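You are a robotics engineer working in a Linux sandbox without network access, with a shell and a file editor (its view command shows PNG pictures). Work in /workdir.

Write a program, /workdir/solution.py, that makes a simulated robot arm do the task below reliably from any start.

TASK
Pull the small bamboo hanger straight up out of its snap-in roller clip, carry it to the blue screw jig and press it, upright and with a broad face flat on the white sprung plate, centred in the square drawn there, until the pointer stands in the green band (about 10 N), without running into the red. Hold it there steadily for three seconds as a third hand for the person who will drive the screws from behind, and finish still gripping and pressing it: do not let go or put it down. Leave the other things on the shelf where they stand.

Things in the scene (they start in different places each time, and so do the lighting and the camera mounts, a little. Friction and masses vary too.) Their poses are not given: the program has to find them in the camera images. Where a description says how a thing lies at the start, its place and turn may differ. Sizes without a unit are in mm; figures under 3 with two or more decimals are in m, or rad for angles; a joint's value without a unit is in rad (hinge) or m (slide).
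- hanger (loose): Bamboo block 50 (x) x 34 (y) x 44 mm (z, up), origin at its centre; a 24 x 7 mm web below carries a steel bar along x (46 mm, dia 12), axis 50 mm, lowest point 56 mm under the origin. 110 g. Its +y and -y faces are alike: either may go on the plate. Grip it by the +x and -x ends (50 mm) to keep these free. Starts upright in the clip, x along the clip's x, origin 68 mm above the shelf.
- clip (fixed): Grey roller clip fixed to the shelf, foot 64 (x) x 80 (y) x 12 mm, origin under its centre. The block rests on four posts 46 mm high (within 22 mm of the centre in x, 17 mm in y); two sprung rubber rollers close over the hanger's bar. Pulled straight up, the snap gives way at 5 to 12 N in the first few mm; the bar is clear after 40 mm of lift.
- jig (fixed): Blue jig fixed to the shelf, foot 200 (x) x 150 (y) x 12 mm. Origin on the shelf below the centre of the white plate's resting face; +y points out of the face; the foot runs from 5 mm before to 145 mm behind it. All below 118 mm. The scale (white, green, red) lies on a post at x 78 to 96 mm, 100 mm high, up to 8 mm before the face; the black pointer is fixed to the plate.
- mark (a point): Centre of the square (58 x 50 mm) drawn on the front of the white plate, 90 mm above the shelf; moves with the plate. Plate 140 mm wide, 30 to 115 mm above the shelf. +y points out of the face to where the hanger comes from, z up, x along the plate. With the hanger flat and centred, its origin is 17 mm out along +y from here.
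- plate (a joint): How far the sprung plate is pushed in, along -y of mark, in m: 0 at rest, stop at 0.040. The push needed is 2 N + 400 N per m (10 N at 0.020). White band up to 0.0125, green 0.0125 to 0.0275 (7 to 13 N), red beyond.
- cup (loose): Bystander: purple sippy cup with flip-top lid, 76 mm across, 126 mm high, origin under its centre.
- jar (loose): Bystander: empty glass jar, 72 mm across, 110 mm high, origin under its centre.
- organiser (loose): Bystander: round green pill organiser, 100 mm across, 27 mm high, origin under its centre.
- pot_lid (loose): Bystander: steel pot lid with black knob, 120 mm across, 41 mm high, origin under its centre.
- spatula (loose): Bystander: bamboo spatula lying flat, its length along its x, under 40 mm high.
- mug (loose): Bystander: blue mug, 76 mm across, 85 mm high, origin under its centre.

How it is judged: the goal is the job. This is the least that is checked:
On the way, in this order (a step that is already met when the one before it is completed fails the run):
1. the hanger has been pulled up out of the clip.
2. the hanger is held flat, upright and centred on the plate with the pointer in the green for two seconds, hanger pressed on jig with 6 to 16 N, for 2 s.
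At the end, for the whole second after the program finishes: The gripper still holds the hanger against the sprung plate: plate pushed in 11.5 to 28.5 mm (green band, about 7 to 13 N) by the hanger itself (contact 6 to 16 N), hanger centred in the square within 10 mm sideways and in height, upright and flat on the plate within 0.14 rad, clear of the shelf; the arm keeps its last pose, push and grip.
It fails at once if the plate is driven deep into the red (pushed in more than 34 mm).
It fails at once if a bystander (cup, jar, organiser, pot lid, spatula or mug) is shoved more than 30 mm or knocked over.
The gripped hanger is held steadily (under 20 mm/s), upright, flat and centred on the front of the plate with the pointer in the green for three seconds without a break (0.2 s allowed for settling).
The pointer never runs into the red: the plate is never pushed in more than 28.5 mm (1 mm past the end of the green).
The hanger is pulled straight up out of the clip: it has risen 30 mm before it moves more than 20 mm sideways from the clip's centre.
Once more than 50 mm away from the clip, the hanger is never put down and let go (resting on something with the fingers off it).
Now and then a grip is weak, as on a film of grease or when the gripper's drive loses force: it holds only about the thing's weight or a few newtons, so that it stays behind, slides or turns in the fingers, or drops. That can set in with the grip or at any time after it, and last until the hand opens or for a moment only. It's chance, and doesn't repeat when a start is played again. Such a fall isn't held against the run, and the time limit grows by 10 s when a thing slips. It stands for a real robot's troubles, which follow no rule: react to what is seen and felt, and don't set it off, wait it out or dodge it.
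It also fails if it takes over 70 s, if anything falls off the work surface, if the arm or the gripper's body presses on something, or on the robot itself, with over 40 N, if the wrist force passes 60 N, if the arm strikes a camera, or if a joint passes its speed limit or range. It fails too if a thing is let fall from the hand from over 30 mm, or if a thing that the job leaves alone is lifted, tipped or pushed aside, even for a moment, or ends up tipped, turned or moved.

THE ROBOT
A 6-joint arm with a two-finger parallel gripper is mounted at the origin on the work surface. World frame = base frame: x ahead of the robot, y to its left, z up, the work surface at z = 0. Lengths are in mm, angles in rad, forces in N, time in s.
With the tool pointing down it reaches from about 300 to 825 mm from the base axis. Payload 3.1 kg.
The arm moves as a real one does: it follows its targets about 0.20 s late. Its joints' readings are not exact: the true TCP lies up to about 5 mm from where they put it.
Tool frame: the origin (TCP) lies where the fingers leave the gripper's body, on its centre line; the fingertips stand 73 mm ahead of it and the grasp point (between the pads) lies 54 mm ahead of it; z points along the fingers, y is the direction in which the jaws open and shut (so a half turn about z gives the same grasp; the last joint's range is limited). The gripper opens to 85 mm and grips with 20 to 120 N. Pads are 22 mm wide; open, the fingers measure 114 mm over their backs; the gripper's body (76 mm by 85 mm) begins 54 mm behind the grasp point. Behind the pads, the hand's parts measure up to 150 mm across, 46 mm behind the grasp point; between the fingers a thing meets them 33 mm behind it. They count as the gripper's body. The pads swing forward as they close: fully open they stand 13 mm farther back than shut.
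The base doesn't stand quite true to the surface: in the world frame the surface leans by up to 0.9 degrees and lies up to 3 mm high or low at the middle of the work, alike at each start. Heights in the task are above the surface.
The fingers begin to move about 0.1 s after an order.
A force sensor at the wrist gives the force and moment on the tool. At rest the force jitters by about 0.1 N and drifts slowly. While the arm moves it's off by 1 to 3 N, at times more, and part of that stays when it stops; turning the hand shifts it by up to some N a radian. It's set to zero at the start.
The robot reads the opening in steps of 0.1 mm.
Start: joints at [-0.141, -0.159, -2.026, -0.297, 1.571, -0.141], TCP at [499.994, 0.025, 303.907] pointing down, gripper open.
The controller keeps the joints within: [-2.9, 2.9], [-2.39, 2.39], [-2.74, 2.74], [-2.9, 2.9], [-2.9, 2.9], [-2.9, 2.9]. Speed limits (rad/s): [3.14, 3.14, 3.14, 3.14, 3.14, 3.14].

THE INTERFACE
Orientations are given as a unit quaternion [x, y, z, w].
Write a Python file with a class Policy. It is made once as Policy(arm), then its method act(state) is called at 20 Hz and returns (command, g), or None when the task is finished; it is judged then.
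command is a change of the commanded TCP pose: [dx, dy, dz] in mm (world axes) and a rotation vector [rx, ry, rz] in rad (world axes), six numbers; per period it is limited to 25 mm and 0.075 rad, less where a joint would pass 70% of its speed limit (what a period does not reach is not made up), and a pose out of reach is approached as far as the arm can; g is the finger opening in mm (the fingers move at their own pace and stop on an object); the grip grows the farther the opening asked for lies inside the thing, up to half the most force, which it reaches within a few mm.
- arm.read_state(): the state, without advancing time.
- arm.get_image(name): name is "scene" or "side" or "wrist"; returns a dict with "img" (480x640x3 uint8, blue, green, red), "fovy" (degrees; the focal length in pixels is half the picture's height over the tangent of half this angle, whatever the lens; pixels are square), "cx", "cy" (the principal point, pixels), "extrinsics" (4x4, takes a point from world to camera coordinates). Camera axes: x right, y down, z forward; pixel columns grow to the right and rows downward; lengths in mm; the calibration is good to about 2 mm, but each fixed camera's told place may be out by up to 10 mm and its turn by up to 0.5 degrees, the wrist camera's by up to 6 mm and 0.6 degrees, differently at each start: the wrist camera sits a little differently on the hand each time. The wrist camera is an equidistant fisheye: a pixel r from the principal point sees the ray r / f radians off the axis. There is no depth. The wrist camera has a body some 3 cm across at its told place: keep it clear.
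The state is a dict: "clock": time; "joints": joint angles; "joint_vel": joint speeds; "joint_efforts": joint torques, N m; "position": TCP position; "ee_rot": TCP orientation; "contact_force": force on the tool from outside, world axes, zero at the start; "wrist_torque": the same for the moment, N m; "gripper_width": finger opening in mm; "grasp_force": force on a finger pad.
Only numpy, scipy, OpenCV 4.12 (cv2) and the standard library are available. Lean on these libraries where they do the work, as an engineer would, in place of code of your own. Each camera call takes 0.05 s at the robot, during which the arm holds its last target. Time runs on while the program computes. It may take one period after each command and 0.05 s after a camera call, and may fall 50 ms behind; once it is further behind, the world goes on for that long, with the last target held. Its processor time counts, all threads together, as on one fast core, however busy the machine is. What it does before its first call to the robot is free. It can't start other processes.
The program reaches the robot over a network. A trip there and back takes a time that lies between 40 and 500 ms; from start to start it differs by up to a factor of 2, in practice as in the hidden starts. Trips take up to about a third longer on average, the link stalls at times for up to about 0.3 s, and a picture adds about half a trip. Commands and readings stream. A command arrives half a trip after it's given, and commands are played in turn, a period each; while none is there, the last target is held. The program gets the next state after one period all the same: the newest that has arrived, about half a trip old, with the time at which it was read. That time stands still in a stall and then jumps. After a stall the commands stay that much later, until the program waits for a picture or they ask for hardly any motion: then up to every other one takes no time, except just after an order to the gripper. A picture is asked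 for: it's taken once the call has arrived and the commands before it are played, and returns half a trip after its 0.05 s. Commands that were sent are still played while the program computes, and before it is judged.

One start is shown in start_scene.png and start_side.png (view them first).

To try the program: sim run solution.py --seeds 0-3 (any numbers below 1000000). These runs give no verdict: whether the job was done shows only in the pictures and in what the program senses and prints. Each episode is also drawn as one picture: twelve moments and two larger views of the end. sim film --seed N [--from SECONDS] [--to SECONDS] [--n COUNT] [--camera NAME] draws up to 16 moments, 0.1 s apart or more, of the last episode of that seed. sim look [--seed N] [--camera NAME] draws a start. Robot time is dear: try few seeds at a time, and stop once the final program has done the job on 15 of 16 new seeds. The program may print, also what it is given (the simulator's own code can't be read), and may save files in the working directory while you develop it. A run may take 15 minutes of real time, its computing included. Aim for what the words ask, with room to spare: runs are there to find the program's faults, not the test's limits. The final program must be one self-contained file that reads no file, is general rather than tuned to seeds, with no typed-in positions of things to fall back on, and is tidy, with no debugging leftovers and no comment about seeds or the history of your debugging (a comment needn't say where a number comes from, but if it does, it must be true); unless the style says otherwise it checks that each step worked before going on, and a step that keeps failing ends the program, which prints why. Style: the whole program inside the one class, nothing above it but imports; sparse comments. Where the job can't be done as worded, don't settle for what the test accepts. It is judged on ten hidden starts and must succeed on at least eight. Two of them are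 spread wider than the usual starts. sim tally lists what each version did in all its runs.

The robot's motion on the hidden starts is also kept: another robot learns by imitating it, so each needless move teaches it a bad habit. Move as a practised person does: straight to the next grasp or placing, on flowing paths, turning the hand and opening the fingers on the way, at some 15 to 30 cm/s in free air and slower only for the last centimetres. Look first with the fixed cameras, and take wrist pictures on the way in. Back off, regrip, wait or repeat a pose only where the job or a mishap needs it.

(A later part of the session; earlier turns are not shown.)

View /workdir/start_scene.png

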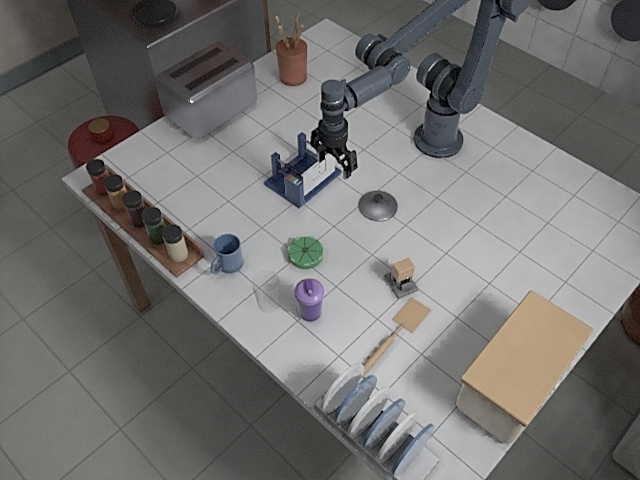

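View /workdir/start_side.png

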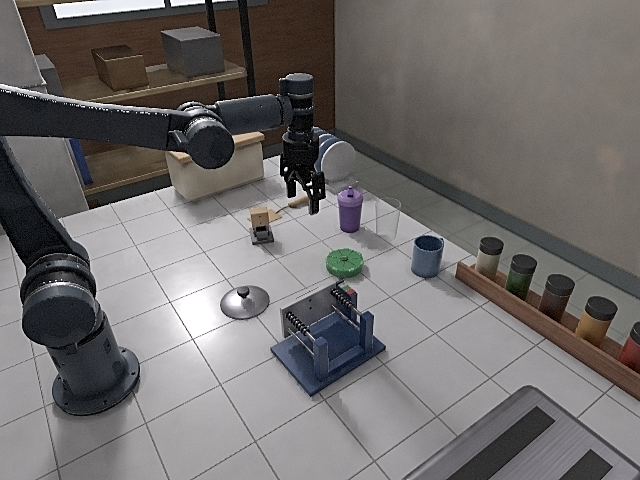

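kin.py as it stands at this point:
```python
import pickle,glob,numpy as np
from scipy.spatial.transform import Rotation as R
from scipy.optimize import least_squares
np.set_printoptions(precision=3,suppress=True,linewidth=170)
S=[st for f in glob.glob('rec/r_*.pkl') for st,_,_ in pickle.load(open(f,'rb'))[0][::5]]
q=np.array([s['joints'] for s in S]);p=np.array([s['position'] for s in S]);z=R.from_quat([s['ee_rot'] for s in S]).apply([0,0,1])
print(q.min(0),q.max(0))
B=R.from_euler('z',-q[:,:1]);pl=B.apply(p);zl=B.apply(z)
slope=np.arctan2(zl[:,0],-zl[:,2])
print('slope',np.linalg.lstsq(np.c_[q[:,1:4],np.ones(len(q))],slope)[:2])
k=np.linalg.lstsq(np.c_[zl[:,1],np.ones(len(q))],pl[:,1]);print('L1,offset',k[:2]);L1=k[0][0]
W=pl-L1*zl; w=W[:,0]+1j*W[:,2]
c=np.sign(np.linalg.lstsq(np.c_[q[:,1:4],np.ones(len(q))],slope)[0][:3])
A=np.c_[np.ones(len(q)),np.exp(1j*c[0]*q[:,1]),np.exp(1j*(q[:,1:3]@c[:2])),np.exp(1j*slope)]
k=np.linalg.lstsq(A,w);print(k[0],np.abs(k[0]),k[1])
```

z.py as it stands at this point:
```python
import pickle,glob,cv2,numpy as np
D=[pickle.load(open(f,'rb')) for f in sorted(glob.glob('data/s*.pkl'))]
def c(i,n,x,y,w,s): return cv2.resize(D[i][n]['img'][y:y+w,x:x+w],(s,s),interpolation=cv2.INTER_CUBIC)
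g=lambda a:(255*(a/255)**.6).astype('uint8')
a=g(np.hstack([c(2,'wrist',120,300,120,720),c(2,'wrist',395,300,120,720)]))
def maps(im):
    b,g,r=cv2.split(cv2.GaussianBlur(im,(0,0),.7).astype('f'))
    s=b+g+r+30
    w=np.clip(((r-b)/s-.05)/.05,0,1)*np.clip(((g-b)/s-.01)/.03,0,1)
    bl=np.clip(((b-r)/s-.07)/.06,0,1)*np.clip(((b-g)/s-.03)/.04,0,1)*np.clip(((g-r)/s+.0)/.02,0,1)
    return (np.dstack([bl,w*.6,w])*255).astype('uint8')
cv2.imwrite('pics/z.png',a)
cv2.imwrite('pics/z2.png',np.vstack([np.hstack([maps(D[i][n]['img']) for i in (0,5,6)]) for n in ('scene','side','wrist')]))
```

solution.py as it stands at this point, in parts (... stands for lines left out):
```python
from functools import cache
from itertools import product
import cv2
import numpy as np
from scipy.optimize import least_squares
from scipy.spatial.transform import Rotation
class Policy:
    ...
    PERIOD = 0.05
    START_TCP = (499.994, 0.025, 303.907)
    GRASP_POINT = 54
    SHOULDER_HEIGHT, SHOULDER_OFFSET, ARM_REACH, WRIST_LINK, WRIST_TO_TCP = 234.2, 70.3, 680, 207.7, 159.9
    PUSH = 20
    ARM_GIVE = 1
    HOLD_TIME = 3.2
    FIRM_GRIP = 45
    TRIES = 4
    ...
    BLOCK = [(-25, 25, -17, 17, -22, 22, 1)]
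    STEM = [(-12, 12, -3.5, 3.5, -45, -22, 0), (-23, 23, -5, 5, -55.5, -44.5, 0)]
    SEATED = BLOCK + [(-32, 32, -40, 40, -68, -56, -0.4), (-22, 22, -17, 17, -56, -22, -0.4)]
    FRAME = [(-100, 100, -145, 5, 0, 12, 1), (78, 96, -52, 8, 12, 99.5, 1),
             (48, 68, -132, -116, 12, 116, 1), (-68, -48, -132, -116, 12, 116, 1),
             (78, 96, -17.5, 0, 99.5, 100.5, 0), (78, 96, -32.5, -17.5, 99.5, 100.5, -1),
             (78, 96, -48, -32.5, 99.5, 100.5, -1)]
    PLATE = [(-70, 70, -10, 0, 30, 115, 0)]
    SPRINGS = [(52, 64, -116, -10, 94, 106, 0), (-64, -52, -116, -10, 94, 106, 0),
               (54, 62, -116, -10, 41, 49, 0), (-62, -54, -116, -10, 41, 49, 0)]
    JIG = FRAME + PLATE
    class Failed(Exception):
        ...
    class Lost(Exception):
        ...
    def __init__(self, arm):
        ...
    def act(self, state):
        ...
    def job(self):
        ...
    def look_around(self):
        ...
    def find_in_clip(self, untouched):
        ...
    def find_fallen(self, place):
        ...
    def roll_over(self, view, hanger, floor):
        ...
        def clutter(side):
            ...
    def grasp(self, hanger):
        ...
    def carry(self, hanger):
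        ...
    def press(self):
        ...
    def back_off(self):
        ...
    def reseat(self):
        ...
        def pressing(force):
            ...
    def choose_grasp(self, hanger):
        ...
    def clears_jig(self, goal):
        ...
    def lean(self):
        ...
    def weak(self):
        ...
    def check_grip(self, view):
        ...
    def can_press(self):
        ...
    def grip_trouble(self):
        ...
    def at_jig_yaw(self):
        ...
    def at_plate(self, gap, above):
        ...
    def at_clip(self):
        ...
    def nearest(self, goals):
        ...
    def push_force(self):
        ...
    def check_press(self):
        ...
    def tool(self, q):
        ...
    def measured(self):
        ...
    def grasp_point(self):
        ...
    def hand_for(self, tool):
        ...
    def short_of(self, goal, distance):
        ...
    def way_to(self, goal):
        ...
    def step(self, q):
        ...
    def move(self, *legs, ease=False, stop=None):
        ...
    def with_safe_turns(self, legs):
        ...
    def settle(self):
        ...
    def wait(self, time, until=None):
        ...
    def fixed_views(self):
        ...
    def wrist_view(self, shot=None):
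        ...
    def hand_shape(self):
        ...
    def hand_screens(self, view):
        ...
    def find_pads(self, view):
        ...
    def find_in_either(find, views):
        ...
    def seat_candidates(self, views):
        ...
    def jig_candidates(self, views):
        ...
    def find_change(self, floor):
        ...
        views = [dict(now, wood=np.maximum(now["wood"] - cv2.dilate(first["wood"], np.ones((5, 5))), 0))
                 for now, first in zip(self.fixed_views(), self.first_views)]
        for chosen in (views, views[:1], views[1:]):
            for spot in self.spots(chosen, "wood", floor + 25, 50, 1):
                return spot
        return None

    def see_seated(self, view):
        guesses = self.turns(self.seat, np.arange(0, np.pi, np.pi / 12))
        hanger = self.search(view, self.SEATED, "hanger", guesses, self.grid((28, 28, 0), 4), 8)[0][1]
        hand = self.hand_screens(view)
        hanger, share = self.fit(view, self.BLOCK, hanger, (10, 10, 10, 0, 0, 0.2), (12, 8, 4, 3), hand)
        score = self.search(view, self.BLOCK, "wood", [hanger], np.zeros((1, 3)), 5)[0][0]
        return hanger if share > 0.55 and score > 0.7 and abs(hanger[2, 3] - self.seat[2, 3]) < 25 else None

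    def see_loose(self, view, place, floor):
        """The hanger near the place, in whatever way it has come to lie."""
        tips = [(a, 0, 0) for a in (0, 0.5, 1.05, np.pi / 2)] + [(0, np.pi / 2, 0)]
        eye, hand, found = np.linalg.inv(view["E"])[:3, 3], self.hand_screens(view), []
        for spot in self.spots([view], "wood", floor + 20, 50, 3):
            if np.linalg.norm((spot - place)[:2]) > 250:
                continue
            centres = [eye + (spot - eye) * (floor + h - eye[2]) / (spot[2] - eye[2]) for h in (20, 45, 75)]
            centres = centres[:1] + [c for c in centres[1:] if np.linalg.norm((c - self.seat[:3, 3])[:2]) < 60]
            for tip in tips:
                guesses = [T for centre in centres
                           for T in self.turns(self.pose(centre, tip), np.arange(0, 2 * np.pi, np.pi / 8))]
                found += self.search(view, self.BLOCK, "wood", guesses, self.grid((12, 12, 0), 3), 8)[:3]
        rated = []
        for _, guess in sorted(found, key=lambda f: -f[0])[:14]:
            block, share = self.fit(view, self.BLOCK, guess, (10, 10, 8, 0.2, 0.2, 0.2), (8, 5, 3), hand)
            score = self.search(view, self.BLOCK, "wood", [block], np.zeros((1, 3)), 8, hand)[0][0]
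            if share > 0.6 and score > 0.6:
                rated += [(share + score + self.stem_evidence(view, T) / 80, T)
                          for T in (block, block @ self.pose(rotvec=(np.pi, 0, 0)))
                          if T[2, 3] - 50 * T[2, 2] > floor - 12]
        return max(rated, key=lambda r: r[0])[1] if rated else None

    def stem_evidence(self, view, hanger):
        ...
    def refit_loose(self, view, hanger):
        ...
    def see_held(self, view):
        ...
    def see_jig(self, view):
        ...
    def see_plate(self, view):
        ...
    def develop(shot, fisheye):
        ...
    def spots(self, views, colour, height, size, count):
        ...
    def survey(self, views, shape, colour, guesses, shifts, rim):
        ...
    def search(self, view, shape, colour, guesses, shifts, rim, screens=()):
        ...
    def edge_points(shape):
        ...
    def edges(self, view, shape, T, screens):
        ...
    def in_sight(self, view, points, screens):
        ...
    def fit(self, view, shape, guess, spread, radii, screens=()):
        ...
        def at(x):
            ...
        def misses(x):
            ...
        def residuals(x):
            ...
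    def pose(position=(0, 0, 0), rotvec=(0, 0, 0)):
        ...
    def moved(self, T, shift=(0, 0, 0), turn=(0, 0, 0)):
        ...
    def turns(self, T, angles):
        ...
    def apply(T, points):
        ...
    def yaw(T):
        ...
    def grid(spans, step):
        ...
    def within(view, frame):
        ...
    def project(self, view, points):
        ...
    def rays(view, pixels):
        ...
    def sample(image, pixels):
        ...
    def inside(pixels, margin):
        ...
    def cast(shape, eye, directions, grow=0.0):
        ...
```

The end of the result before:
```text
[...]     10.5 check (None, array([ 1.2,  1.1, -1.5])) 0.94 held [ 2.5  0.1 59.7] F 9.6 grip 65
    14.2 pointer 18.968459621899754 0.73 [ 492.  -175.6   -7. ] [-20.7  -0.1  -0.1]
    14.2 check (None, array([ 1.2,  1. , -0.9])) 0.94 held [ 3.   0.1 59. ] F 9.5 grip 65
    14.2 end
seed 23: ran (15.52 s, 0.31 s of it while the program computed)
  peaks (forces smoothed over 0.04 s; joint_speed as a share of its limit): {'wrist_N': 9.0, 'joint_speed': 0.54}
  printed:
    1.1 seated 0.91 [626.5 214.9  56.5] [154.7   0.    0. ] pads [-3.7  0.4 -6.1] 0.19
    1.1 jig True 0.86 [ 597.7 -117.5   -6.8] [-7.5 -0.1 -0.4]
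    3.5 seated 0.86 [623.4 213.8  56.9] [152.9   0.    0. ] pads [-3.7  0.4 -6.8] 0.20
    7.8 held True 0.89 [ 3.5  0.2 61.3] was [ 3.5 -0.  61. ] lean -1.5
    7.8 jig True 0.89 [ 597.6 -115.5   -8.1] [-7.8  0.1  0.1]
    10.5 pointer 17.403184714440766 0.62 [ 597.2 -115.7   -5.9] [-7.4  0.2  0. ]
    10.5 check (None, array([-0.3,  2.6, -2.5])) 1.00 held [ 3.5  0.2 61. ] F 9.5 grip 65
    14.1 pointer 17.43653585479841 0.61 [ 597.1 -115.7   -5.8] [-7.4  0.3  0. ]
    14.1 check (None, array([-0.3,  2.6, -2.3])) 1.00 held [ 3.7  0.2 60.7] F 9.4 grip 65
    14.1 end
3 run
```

```bash
cd /workdir; cat > t7.py <<'E'
import pickle,sys,glob,numpy as np,cv2,time
from solution import *
np.set_printoptions(precision=1,suppress=True,linewidth=190)
ims=[]
for f in sorted(glob.glob('rec/r_*.pkl')):
    P=Policy(None);log,shots=pickle.load(open(f,'rb'));s=shots[3]
    v=dict(P.develop(s['shot'],True),E=s['E'],tool=s['tool']);P.state=s['state'];P.seat=s['seat']
    rec=[];fit=P.fit;P.fit=lambda *a:(rec.append(fit(*a)),rec[-1])[1]
    t=time.process_time();r=P.see_seated(v);t=time.process_time()-t;H,sh=max(rec,key=lambda r:r[1]);H=H if r is None else r
    sc=P.search(v,P.BLOCK,'wood',[H],np.zeros((1,3)),5)[0][0]
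    print(f,r is not None,H[:3,3],'%.1f sh %.2f sc %.2f %.2fs'%(np.degrees(P.yaw(H))%180,sh,sc,t))
    im=cv2.resize(s['shot']['img'],None,fx=2.5,fy=2.5,interpolation=cv2.INTER_CUBIC)
    for u in P.project(v,P.apply(H,P.edges(v,P.BLOCK,H,())[0])): cv2.circle(im,tuple(np.round((u+.5)*2.5-.5).astype(int)),1,(0,0,255),-1)
    c=(P.project(v,H[:3,3])*2.5).astype(int);ims.append(im[c[1]-170:c[1]+170,c[0]-180:c[0]+180])
cv2.imwrite('pics/z.png',np.vstack([np.hstack(ims[i:i+5]) for i in range(0,20,5)]))
E
OMP_NUM_THREADS=1 python3 t7.py
```

View /workdir/pics/z.png

```text
rec/r_378_240.pkl True [380.2 233.   53.9] 14.6 sh 0.73 sc 0.89 0.16s
rec/r_436_298.pkl True [440.1 306.   55.4] 151.1 sh 1.00 sc 0.81 0.15s
rec/r_436_300.pkl False [440.9 298.2  77.8] 152.0 sh 0.66 sc 0.63 0.20s
rec/r_438_298.pkl True [434.3 297.5  55.5] 147.9 sh 0.89 sc 0.88 0.17s
rec/r_441_281.pkl True [440.2 273.1  56. ] 163.6 sh 0.80 sc 0.87 0.16s
rec/r_455_153.pkl True [457.5 148.7  55.8] 156.0 sh 0.82 sc 0.88 0.15s
rec/r_464_207.pkl True [460.  199.4  57.1] 165.3 sh 0.78 sc 0.89 0.16s
rec/r_466_106.pkl True [466.6 103.   54.3] 171.5 sh 0.79 sc 0.87 0.11s
rec/r_481_246.pkl True [481.4 240.6  54.4] 5.8 sh 0.77 sc 0.89 0.10s
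rec/r_486_264.pkl True [483.6 274.6  53.1] 179.9 sh 0.84 sc 0.87 0.10s
rec/r_487_213.pkl True [487.3 209.5  54.1] 167.9 sh 0.91 sc 0.88 0.09s
rec/r_498_344.pkl True [504.9 339.4  53.3] 161.5 sh 0.86 sc 0.89 0.10s
rec/r_505_135.pkl True [504.5 134.1  55.1] 151.4 sh 0.82 sc 0.88 0.11s
rec/r_522_364.pkl True [525.  362.7  52.2] 157.6 sh 0.79 sc 0.88 0.13s
rec/r_523_215.pkl True [522.4 211.5  54.9] 11.1 sh 0.71 sc 0.87 0.15s
rec/r_530_174.pkl True [530.8 168.3  58.2] 151.7 sh 0.77 sc 0.89 0.14s
rec/r_534_103.pkl True [535.7 101.   56.8] 1.7 sh 0.73 sc 0.87 0.10s
rec/r_585_179.pkl True [582.5 178.   54.2] 19.3 sh 0.82 sc 0.88 0.10s
rec/r_590_264.pkl True [580.  257.1  54.7] 171.9 sh 0.85 sc 0.88 0.10s
rec/r_602_71.pkl True [598.8  69.5  56.5] 19.0 sh 0.80 sc 0.86 0.11s
rec/r_626_214.pkl True [623.4 213.8  56.9] 152.9 sh 0.86 sc 0.87 0.10s
```

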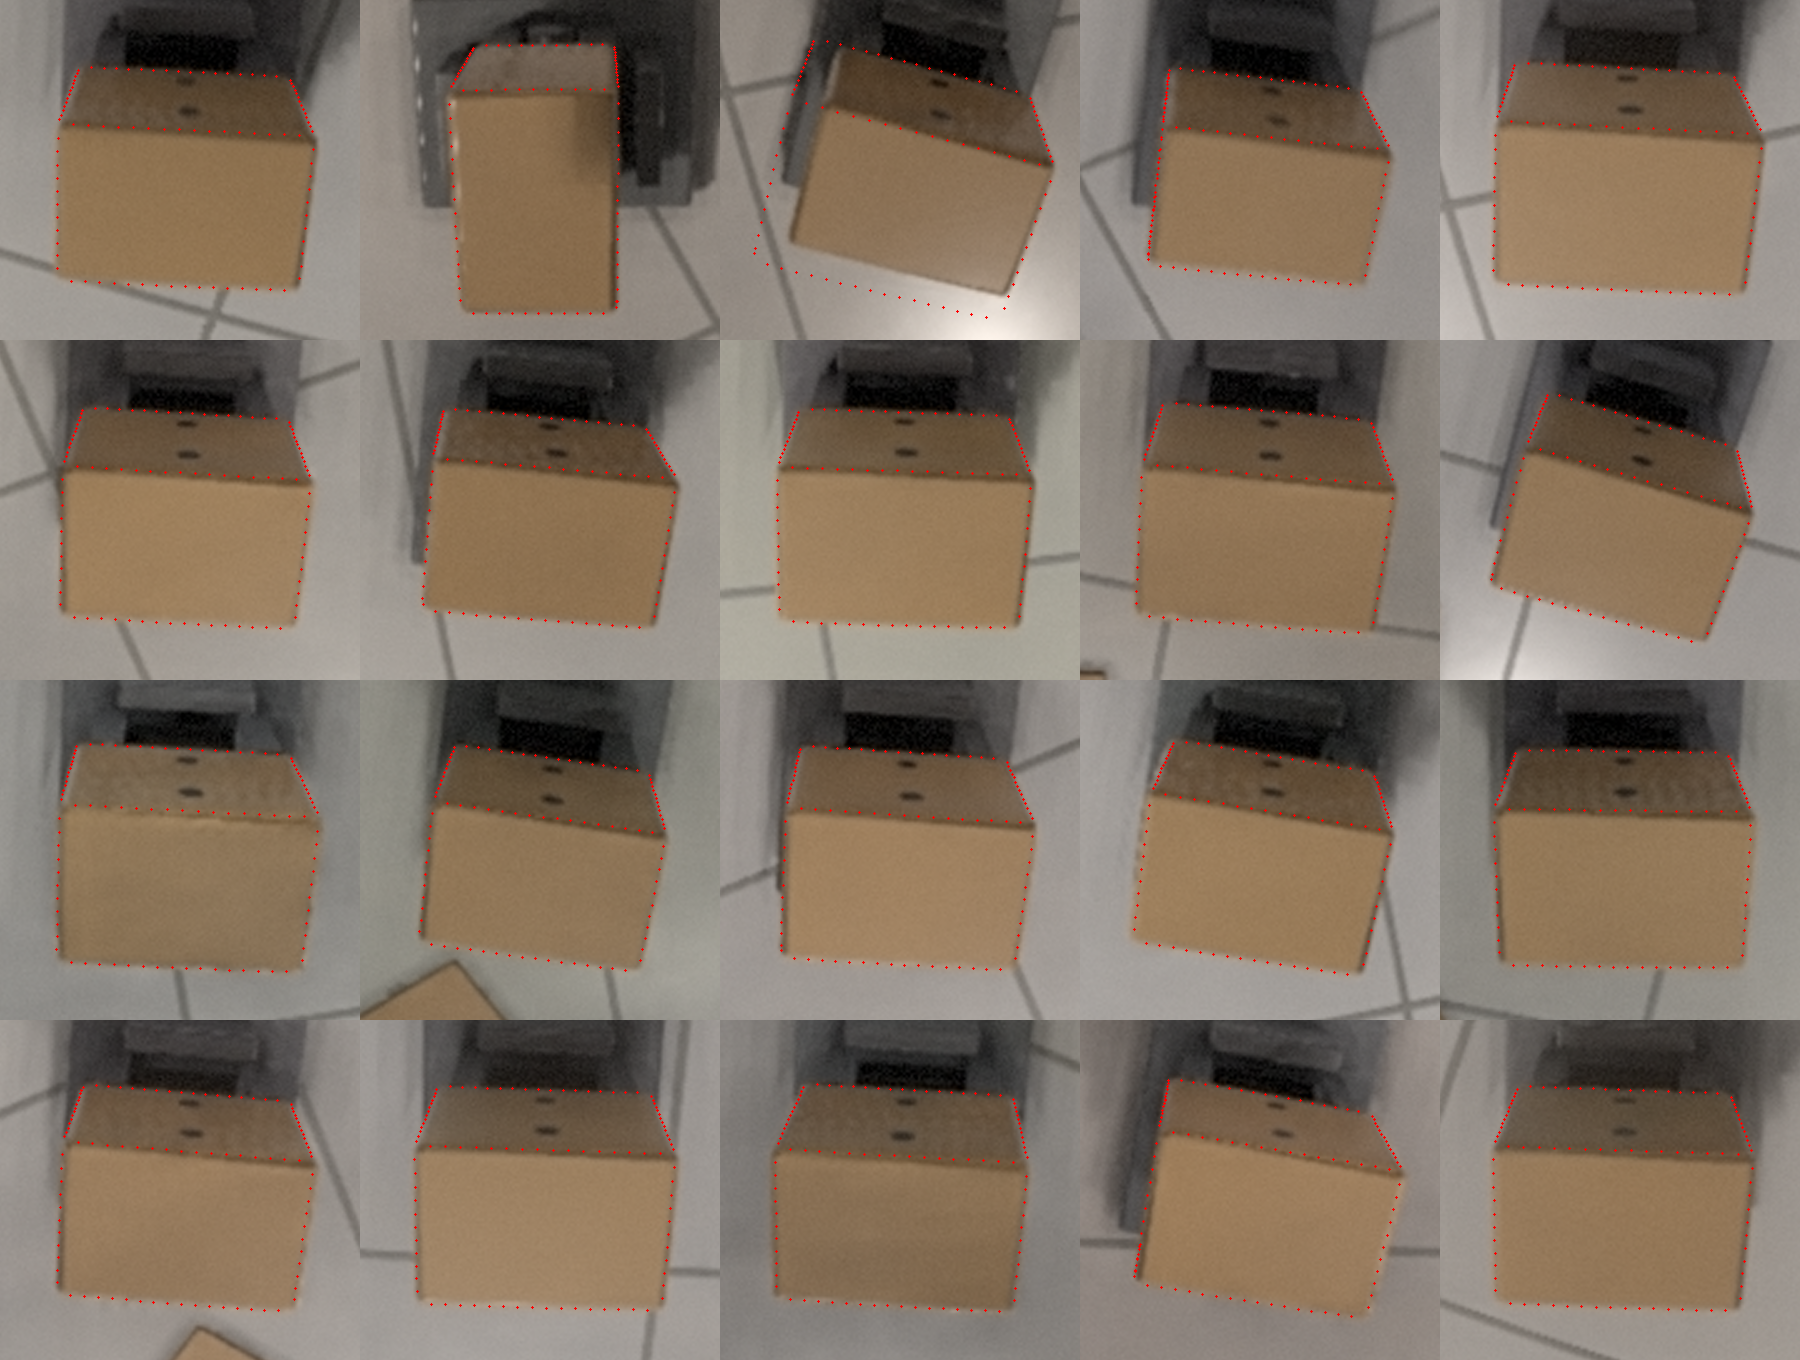

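```bash
cd /workdir; python3 - <<'E'
s=open('solution.py').read()
def between(a,b,new):
    global s
    i=s.index(a);j=s.index(b,i);s=s[:i]+new+s[j:]
between('    def see_seated','    def see_loose','''    def see_seated(self, view):
        guesses = self.turns(self.seat, np.arange(0, np.pi, np.pi / 12))
        hanger = self.search(view, self.SEATED, "hanger", guesses, self.grid((32, 32, 0), 4), 8)[0][1]
        sight = hanger[:3, 3] - np.linalg.inv(view["E"])[:3, 3]
        guesses = [T for z in (-16, -8, 0, 8) for T in self.turns(self.moved(hanger, sight * z / sight[2]), (-0.13, 0, 0.13))]
        hanger = self.search(view, self.BLOCK, "wood", guesses, self.grid((6, 6, 0), 1.5), 6)[0][1]
        hanger, share = self.fit(view, self.BLOCK, hanger, (6, 6, 6, 0, 0, 0.15), (7, 4, 3), self.hand_screens(view))
        score = self.search(view, self.BLOCK, "wood", [hanger], np.zeros((1, 3)), 5)[0][0]
        return hanger if share > 0.55 and score > 0.7 else None

''')
open('solution.py','w').write(s)
E
OMP_NUM_THREADS=1 python3 t7.py; sed -n 1,420p solution.py
```

```text
rec/r_378_240.pkl True [380.2 233.   53.8] 14.6 sh 0.76 sc 0.89 0.23s
rec/r_436_298.pkl True [440.  306.   55.2] 151.1 sh 0.99 sc 0.81 0.22s
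rec/r_436_300.pkl True [439.4 306.9  54.5] 152.0 sh 0.88 sc 0.78 0.22s
rec/r_438_298.pkl True [434.3 298.9  53.5] 145.0 sh 0.84 sc 0.86 0.23s
rec/r_441_281.pkl True [440.3 273.1  55.9] 163.6 sh 0.80 sc 0.87 0.23s
rec/r_455_153.pkl True [457.5 148.7  55.6] 155.9 sh 0.83 sc 0.88 0.23s
rec/r_464_207.pkl True [459.6 200.3  56.2] 162.8 sh 0.75 sc 0.88 0.23s
rec/r_466_106.pkl True [466.6 103.   54.3] 171.5 sh 0.79 sc 0.87 0.21s
rec/r_481_246.pkl True [481.4 240.6  54.4] 5.8 sh 0.77 sc 0.89 0.23s
rec/r_486_264.pkl True [483.6 274.8  52.6] 180.0 sh 0.84 sc 0.87 0.21s
rec/r_487_213.pkl True [487.4 209.6  54. ] 167.9 sh 0.92 sc 0.88 0.23s
rec/r_498_344.pkl True [504.9 339.5  52.9] 161.3 sh 0.86 sc 0.89 0.21s
rec/r_505_135.pkl True [504.5 134.1  55.1] 151.3 sh 0.81 sc 0.88 0.22s
rec/r_522_364.pkl True [525.1 363.   51.5] 157.8 sh 0.73 sc 0.88 0.24s
rec/r_523_215.pkl True [522.4 211.5  55. ] 11.1 sh 0.72 sc 0.87 0.23s
rec/r_530_174.pkl True [530.8 168.3  58. ] 151.6 sh 0.77 sc 0.89 0.22s
rec/r_534_103.pkl True [535.7 101.   56.8] 1.7 sh 0.74 sc 0.87 0.22s
rec/r_585_179.pkl True [582.5 178.   54.2] 19.4 sh 0.83 sc 0.88 0.22s
rec/r_590_264.pkl True [580.  257.2  54.4] 172.0 sh 0.84 sc 0.88 0.20s
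rec/r_602_71.pkl True [598.8  69.5  56.4] 19.0 sh 0.83 sc 0.86 0.22s
rec/r_626_214.pkl True [623.4 213.8  56.9] 152.9 sh 0.87 sc 0.87 0.22s
from functools import cache
from itertools import product

import cv2
import numpy as np
from scipy.optimize import least_squares
from scipy.spatial.transform import Rotation


class Policy:
    """Pulls the hanger from its clip and holds it pressed on the jig's plate.

    Things are found by matching box models to the pictures. The hand's target is kept as
    (x, y, z of the grasp point, yaw, pitch about the jaw axis); the job is a generator of commands.
    """

    PERIOD = 0.05
    START_TCP = (499.994, 0.025, 303.907)
    GRASP_POINT = 54
    SHOULDER_HEIGHT, SHOULDER_OFFSET, ARM_REACH, WRIST_LINK, WRIST_TO_TCP = 234.2, 70.3, 680, 207.7, 159.9
    PUSH = 20
    ARM_GIVE = 1
    HOLD_TIME = 3.2
    FIRM_GRIP = 45
    TRIES = 4

    # Shapes are lists of boxes: x0, x1, y0, y1, z0, z1, and the box's value in its colour map.
    BLOCK = [(-25, 25, -17, 17, -22, 22, 1)]
    STEM = [(-12, 12, -3.5, 3.5, -45, -22, 0), (-23, 23, -5, 5, -55.5, -44.5, 0)]
    SEATED = BLOCK + [(-32, 32, -40, 40, -68, -56, -0.4), (-22, 22, -17, 17, -56, -22, -0.4)]
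    FRAME = [(-100, 100, -145, 5, 0, 12, 1), (78, 96, -52, 8, 12, 99.5, 1),
             (48, 68, -132, -116, 12, 116, 1), (-68, -48, -132, -116, 12, 116, 1),
             (78, 96, -17.5, 0, 99.5, 100.5, 0), (78, 96, -32.5, -17.5, 99.5, 100.5, -1),
             (78, 96, -48, -32.5, 99.5, 100.5, -1)]
    PLATE = [(-70, 70, -10, 0, 30, 115, 0)]
    SPRINGS = [(52, 64, -116, -10, 94, 106, 0), (-64, -52, -116, -10, 94, 106, 0),
               (54, 62, -116, -10, 41, 49, 0), (-62, -54, -116, -10, 41, 49, 0)]
    JIG = FRAME + PLATE

    class Failed(Exception):
        """The job cannot go on."""

    class Lost(Exception):
        """The hanger has left the fingers."""

    def __init__(self, arm):
        cv2.setNumThreads(1)
        self.arm = arm
        self.target = np.r_[np.subtract(self.START_TCP, (0, 0, self.GRASP_POINT)), 0, 0]
        self.commanded = self.tool(self.target)
        self.opening = 85
        self.grip_width = None
        self.held = None
        self.pad_shift, self.pad_score = np.zeros(3), 0.08
        self.script = self.job()

    def act(self, state):
        self.state = state
        try:
            return next(self.script, None)
        except self.Failed as why:
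            print("Stopped:", why)
            return None

    # ---------------------------------------------------------------- the job

    def job(self):
        self.look_around()
        lost_at = None
        for attempt in range(self.TRIES):
            try:
                hanger = (yield from self.find_in_clip(attempt == 0)) if lost_at is None else None
                if hanger is None:
                    hanger = yield from self.find_fallen(self.seat[:3, 3] if lost_at is None else lost_at)
                lost_at = None
                yield from self.grasp(hanger)
                trouble = (yield from self.carry(hanger)) or (yield from self.press())
                if not trouble:
                    return
                print(f"Taking the hanger back to the clip for a new grip: {trouble}.")
                yield from self.back_off()
                yield from self.reseat()
            except self.Lost:
                print("The hanger is not in the fingers: going to take it again.")
                place = self.grasp_point()
                lost_at = place if np.linalg.norm((place - self.seat[:3, 3])[:2]) > 30 else None
                self.grip_width = self.held = None
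                yield from self.back_off()
                self.opening = 85
        raise self.Failed(f"no lasting hold on the hanger in {self.TRIES} tries")

    def look_around(self):
        for _ in range(3):
            self.first_views = self.fixed_views()
            hanger_score, self.seat = self.find_in_either(self.seat_candidates, self.first_views)
            jig_score, self.jig = self.find_in_either(self.jig_candidates, self.first_views)
            if min(hanger_score, jig_score) > 0.45:
                break
        else:
            raise self.Failed(f"the fixed cameras do not show the {'hanger' if hanger_score < jig_score else 'jig'}")
        shot = self.arm.get_image("wrist")
        self.state = self.arm.read_state()
        self.mount = np.linalg.inv(shot["extrinsics"] @ self.measured())
        view = self.wrist_view(shot)
        seat = self.see_seated(view) if self.inside(self.project(view, self.seat[:3, 3]), 45) else None
        if seat is not None:
            self.seat, self.jig = seat, self.moved(self.jig, seat[:3, 3] - self.seat[:3, 3])
        if self.inside(self.project(view, self.jig[:3, 3]), 45):
            self.see_jig(view)

    def find_in_clip(self, untouched):
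        """Goes above the clip; returns the hanger's pose if it stands properly in it."""
        above = self.short_of(self.choose_grasp(self.seat)[0], 70)
        yield from self.move(*self.way_to(above), ease=True)
        hanger = self.see_seated(self.wrist_view())
        if hanger is None:
            return None
        if untouched:
            self.seat = hanger
        return hanger if np.all(np.abs((np.linalg.inv(self.seat) @ hanger)[:3, 3]) < (15, 5, 8)) else None

    def find_fallen(self, place):
        floor = self.seat[2, 3] - 68
        yield from self.move(*self.way_to(np.r_[place[:2], floor + 185, self.target[3], 0]), ease=True)
        for _ in range(4):
            view = self.wrist_view()
            hanger, yaw = self.see_loose(view, place, floor), self.target[3]
            if hanger is None:
                change = self.find_change(floor)
                place, yaw = place if change is None else change, yaw - np.copysign(0.6, yaw)
            elif hanger[2, 2] < -0.6:
                print("The hanger stands on its head: rolling it on to a face.")
                yield from self.roll_over(view, hanger, floor)
                place, yaw = self.target[:3], self.target[3]
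            else:
                over = self.short_of(self.choose_grasp(hanger)[0], 85)
                yield from self.move((over + (0, 0, 40, 0, 0), 250), (over, 150))
                yield from self.settle()
                place, hanger = hanger[:3, 3], self.refit_loose(self.wrist_view(), hanger)
                if hanger is not None:
                    return hanger
            yield from self.move(*self.way_to(np.r_[place[:2], floor + 185, yaw, 0]), ease=True)
        raise self.Failed("the hanger cannot be found lying so that it can be taken")

    def roll_over(self, view, hanger, floor):
        """Pinches the upturned bar and rolls the block over an edge, towards the side where the shelf looks barer."""
        def clutter(side):
            patch = self.apply(hanger, self.grid((30, 35, 0), 5) + (0, 70 * side, 22))
            return self.sample(view["features"], self.project(view, patch[None]))[0].std(0).sum()

        ahead = hanger[:2, 1] * min((1, -1), key=clutter)
        heading = np.arctan2(ahead[1], ahead[0])
        edge = self.pose((*hanger[:2, 3], floor + 3), (0, 0, heading)) @ self.pose((17, 0, 0))
        pinches = [self.pose((-17, 0, 73), (0, -0.35, 0)) @ self.tool(np.array([0, 0, 0, a, 0])) for a in (0, np.pi)]
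        arcs = [[self.hand_for(edge @ self.pose(rotvec=(0, a, 0)) @ pinch) for a in (0, 0.35, 0.7)] for pinch in pinches]
        arcs = [arc for arc in arcs if all(goal is not None for goal in arc)]
        if not arcs:
            raise self.Failed("the hanger stands on its head where the arm cannot roll it over")
        start, *rest = min(arcs, key=lambda arc: abs(arc[0][3] - self.target[3]))
        yield from self.move((self.short_of(start, 50), 200), (start, 80))
        yield from self.wait(0.3)
        self.opening = 40
        yield from self.wait(1.5, lambda: not self.weak())
        yield from self.move(*[(goal, 80) for goal in rest])
        yield from self.wait(0.3)
        self.opening = 85
        yield from self.wait(0.4)

    def grasp(self, hanger):
        goal, width = self.choose_grasp(hanger)
        pace = 1 if abs(goal[4]) < 0.15 else 0.5
        self.opening = width + 20
        yield from self.move((self.short_of(goal, 42), 180 * pace), (self.short_of(goal, 10), 150 * pace), (goal, 70 * pace))
        yield from self.wait(0.15)
        for _ in range(3):
            self.opening = width - 10
            yield from self.wait(1.5, lambda: not self.weak())
            if abs(self.state["gripper_width"] - width) > 5:
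                raise self.Lost
            if not self.weak():
                self.grip_width, self.held = width, np.linalg.inv(self.tool(goal)) @ hanger
                return
            print("The grip feels weak: closing anew.")
            self.opening = width + 20
            yield from self.wait(1.5, lambda: self.state["gripper_width"] > width + 12)
        raise self.Failed("the gripper does not close firmly")

    def carry(self, hanger):
        """Lifts the hanger and brings it before the plate. Returns what is wrong with the grip, if anything."""
        free = self.short_of(self.target, 8 + 30 * abs(self.target[4]))
        beside_jig = self.apply(np.linalg.inv(self.jig), free[:3])[1] < 60
        top = free + (0, 0, max(67, self.seat[2, 3] + 67 - hanger[2, 3]) + 55 * beside_jig, 0, 0)
        legs = [(free, 60), (top, 180)]
        if not self.can_press():
            yield from self.move(*legs)
            return "it is not held the right way for pressing"
        if beside_jig:
            legs.append((self.at_plate(38, 110), 200))
        legs.append((self.at_plate(38, 45), 270))
        if (yield from self.move(*legs, ease=True, stop=lambda: self.weak() and np.hypot(*(self.target - top)[:2]) < 25)):
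            yield from self.move((top, 120))
            yield from self.wait(0.3)
            trouble = self.check_grip(self.wrist_view())
            if trouble:
                return trouble
            yield from self.move(*legs[2:], ease=True)
        for _ in range(3):
            view = self.wrist_view()
            trouble = self.check_grip(view)
            if trouble or self.see_jig(view):
                return trouble
        raise self.Failed("the wrist camera does not show the jig")

    def press(self):
        """Presses and holds. Returns what went wrong, or None once the hold is complete."""
        zero = self.push_force()
        legs = [(self.at_plate(24, 9), 150), (self.at_plate(9, 0), 70), (self.at_plate(-self.PUSH - self.ARM_GIVE, 0), 35)]
        yield from self.move(*legs, stop=lambda: self.push_force() - zero > 16)
        for _ in range(5):
            yield from self.wait(0.4)
            trouble, error = self.check_press()
            if trouble:
                return trouble
            if np.any(np.abs(error) > (5, 3.5, 5)):
                yield from self.move((self.target - np.r_[self.jig[:3, :3] @ error, 0, 0], 25))
                continue
            force = self.push_force()
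            if force - zero < 4:
                return "the push is not felt"
            disturbed = yield from self.wait(self.HOLD_TIME, lambda: abs(self.push_force() - force) > 2)
            trouble, error = self.check_press()
            if trouble or not disturbed and np.all(np.abs(error) < (7, 6, 7)):
                return trouble
        raise self.Failed("the pointer does not settle in the green with the hanger centred")

    def back_off(self):
        """Draws the hand away from the plate, if it is there."""
        x, y, z = self.apply(np.linalg.inv(self.jig), self.target[:3])
        if abs(x) < 70 and -30 < y < 45 and 70 < z < 130:
            out = np.r_[self.jig[:3, 1], 0, 0]
            yield from self.move((self.target + max(28 - y, 0) * out, 70),
                                 (self.target + (55 - y) * out + (0, 0, 45, 0, 0), 150))

    def reseat(self):
        """Snaps the hanger back into the clip, the only place where it may be let go."""
        def pressing(force):
            return lambda: self.state["contact_force"][2] - zero > force

        yield from self.move(*self.way_to(self.at_clip() + (0, 0, 60, 0, 0)))
        yield from self.settle()
        self.see_held(self.wrist_view())
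        zero = self.state["contact_force"][2]
        for _ in range(4):
            goal = self.at_clip()
            legs = [(goal + (0, 0, 36, 0, 0), 80)] if self.target[2] > goal[2] + 40 else []
            if (yield from self.move(*legs, (goal, 30), stop=pressing(18))):
                yield from self.move((np.r_[self.target[:2], self.grasp_point()[2], self.target[3:]], 100))
            for _ in range(4):
                if (yield from self.wait(0.4, pressing(10))):
                    break
                yield from self.move((self.target - (0, 0, 2, 0, 0), 50))
            view = self.wrist_view()
            if self.see_held(view) and (view["tool"] @ self.held)[2, 3] < self.seat[2, 3] + 7:
                self.grip_width, self.held, self.opening = None, None, 85
                yield from self.wait(1.5, lambda: self.state["gripper_width"] > 60)
                return
        raise self.Failed("the hanger does not go back into the clip")

    # ---------------------------------------------------------------- grips

    def choose_grasp(self, hanger):
        """The hand's target for gripping the hanger as it stands or lies, and its width between the pads."""
        across = 0 if abs(hanger[2, 0]) < 0.7 else 1
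        options = []
        for sign in (1, -1):
            yaw = np.arctan2(sign * hanger[0, across], -sign * hanger[1, across])
            tilt = np.arctan2(hanger[:2, 2] @ (np.cos(yaw), np.sin(yaw)), hanger[2, 2])
            for rank, most in enumerate((0.6, 0.75, 0.45, 0.35, 0.27, 0.85)):
                pitch = np.clip(tilt, -most, most) * (abs(tilt) > 0.06)
                lean = tilt - pitch
                turned = self.tool(np.r_[hanger[:3, 3], yaw, pitch])
                goal = self.hand_for(turned @ self.pose((-3.5, 0, -7 - 6 * abs(np.sin(lean)))))
                if goal is None or abs(lean) > 1.35 or self.hand_for(self.tool(self.short_of(goal, 85))) is None:
                    continue
                if self.clears_jig(goal):
                    turning = abs(goal[3] - self.target[3]) + abs(goal[3] - self.at_jig_yaw())
                    options.append((turning + rank + 20 * (lean < -0.1), goal))
        if not options:
            raise self.Failed("the hanger lies where, or in such a way that, the hand cannot take it and turn it upright")
        return min(options, key=lambda o: o[0])[1], (50, 34)[across]

    def clears_jig(self, goal):
        hand = np.vstack([self.mount[:3, 3] + self.grid((18, 18, 18), 18), self.grid((38, 42, 40), 19) - (0, 0, 40),
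                          self.grid((18, 70, 10), 10) + (0, 0, 15), self.grid((10, 45, 20), 5) + (0, 0, 50)])
        points = self.apply(np.linalg.inv(self.jig) @ self.tool(goal), hand)[:, None]
        boxes = np.array(self.JIG + [(-70, 70, -132, 0, 0, 110, 0)])
        return not np.all((points > boxes[:, 0:6:2]) & (points < boxes[:, 1:6:2]), axis=2).any()

    def lean(self):
        """How far the hand leans away from the camera's side when the hanger is upright."""
        return np.arctan2(self.held[0, 2], -self.held[2, 2])

    def weak(self):
        return self.state["grasp_force"] < self.FIRM_GRIP

    def check_grip(self, view):
        if not self.see_held(view):
            return "it cannot be made out in the fingers"
        if self.weak():
            return "the grip has gone weak"
        return self.grip_trouble() if self.can_press() else "it is not held the right way for pressing"

    def can_press(self):
        ends = self.at_plate(38, 45), self.at_plate(-self.PUSH, 0)
        return self.grip_width > 45 and -0.15 < self.lean() < 1.4 and all(goal is not None for goal in ends)

    def grip_trouble(self):
        lean = self.lean()
        ahead, up = np.array([np.cos(lean), 0, np.sin(lean)]), self.held[:3, 2]
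        pads = np.array([(11, 0, 69), (11, 0, 33)]) - self.held[:3, 3]
        if (pads @ ahead).max() > 15:
            return "it has slid back, so the fingers would meet the plate"
        if not -19 < ((0, 0, 69) - self.held[:3, 3]) @ up < 10:
            return "it has slid too far along the fingers"
        return None

    def at_jig_yaw(self):
        return (self.yaw(self.jig) + np.pi / 2) % (2 * np.pi) - np.pi

    def at_plate(self, gap, above):
        """The hand's target that puts the hanger upright, a gap before the resting plate and above the mark."""
        lean = self.lean()
        turn = np.r_[0, 0, 0, self.at_jig_yaw(), -lean if abs(lean) > 0.06 else 0]
        offset = self.tool(turn)[:3, :3] @ (self.held[:3, 3] - (0, 0, self.GRASP_POINT))
        return self.hand_for(self.moved(self.tool(turn), self.apply(self.jig, np.array([0, 17 + gap, 90 + above])) - offset))

    def at_clip(self):
        places = self.turns(self.moved(self.seat, (0, 0, 4)), (0, np.pi))
        return self.nearest([self.hand_for(T @ np.linalg.inv(self.held)) for T in places])

    def nearest(self, goals):
        goals = [goal for goal in goals if goal is not None]
        if not goals:
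            raise self.Failed("the arm cannot turn the hand as needed")
        return min(goals, key=lambda goal: abs(goal[3] - self.target[3]))

    def push_force(self):
        return self.state["contact_force"] @ self.jig[:3, 1]

    def check_press(self):
        """What is wrong with the grip, if anything, and the hanger's offset from its goal in the jig's axes."""
        for _ in range(3):
            view = self.wrist_view()
            depth = self.see_plate(view)
            if depth is not None:
                break
        else:
            raise self.Failed("the pointer cannot be read")
        tool = np.linalg.inv(self.jig) @ view["tool"]
        view, hanger = self.within(view, self.jig), tool @ self.held
        slide = 17 - depth - hanger[1, 3]
        screens = [(self.PLATE, self.pose((0, -depth, 0.5))), (self.hand_shape(), tool)]
        unmoved, share = self.fit(view, self.BLOCK, hanger, (0, 1, 1, 0, 0, 0), (4, 3), screens)
        if share > 0.6 and slide < 2.5:
            hanger = unmoved
        else:
            guesses = [self.moved(hanger, (0, max(slide, 0), z)) for z in range(-24, 13, 3)]
            score, hanger = self.search(view, self.BLOCK, "wood", guesses, np.zeros((1, 3)), 6, screens)[0]
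            if score < 0.5:
                return "it cannot be made out on the plate", None
            hanger = self.fit(view, self.BLOCK, hanger, (0, 0.1, 3, 0, 0, 0), (6, 3), screens)[0]
        self.held = np.linalg.inv(tool) @ hanger
        return self.grip_trouble(), np.array([hanger[0, 3], self.PUSH - depth, hanger[2, 3] - 90])

    # ---------------------------------------------------------------- motion

    def tool(self, q):
        down = self.pose((0, 0, self.GRASP_POINT), (np.pi, 0, 0))
        return self.pose(q[:3], (0, 0, q[3])) @ self.pose(rotvec=(0, q[4], 0)) @ down

    def measured(self):
        return self.pose(self.state["position"], Rotation.from_quat(self.state["ee_rot"]).as_rotvec())

    def grasp_point(self):
        return self.apply(self.measured(), np.array([0, 0, self.GRASP_POINT]))

    def hand_for(self, tool):
        """The target for a tool pose, or None if the arm cannot reach or turn so far, or its forearm would hang low."""
        wrist = self.apply(tool, np.array([0, 0, -self.WRIST_TO_TCP]))
        base = np.arctan2(wrist[1], wrist[0]) - np.arcsin(self.SHOULDER_OFFSET / np.hypot(*wrist[:2]))
        link = np.cross(tool[:3, 2], (-np.sin(base), np.cos(base), 0))
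        link /= np.linalg.norm(link)
        last = np.arctan2(-link @ tool[:3, 1], link @ tool[:3, 0])
        forearm = wrist - self.WRIST_LINK * link
        reach = np.hypot(forearm[:2] @ (np.cos(base), np.sin(base)), forearm[2] - self.SHOULDER_HEIGHT)
        if abs(last) > 2.8 or forearm[2] < 140 or reach > self.ARM_REACH:
            return None
        yaw = np.arctan2(tool[0, 1], -tool[1, 1])
        yaw += 2 * np.pi * round((base - last - yaw) / (2 * np.pi))
        return np.r_[self.apply(tool, np.array([0, 0, self.GRASP_POINT])), yaw, np.arctan2(-tool[2, 0], -tool[2, 2])]

    def short_of(self, goal, distance):
        return goal - np.r_[distance * self.tool(goal)[:3, 2], 0, 0]

    def way_to(self, goal):
        """Legs to a goal in free air, rising first when the hand is low."""
        rise = goal[2] - 25 - self.target[2]
        if rise <= 0:
            return [(goal, 270)]
        out = -self.tool(self.target)[:3, 2]
        return [(self.target + np.r_[0.5 * rise * out[:2], rise, 0, 0], 180), (goal, 270)]

    def step(self, q):
        if self.grip_width and self.state["gripper_width"] < self.grip_width - 5:
            raise self.Lost
        old, new = self.commanded, self.tool(q)
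        self.target, self.commanded = q, new
        return np.r_[new[:3, 3] - old[:3, 3], cv2.Rodrigues(new[:3, :3] @ old[:3, :3].T)[0].ravel()], self.opening

    def move(self, *legs, ease=False, stop=None):
```

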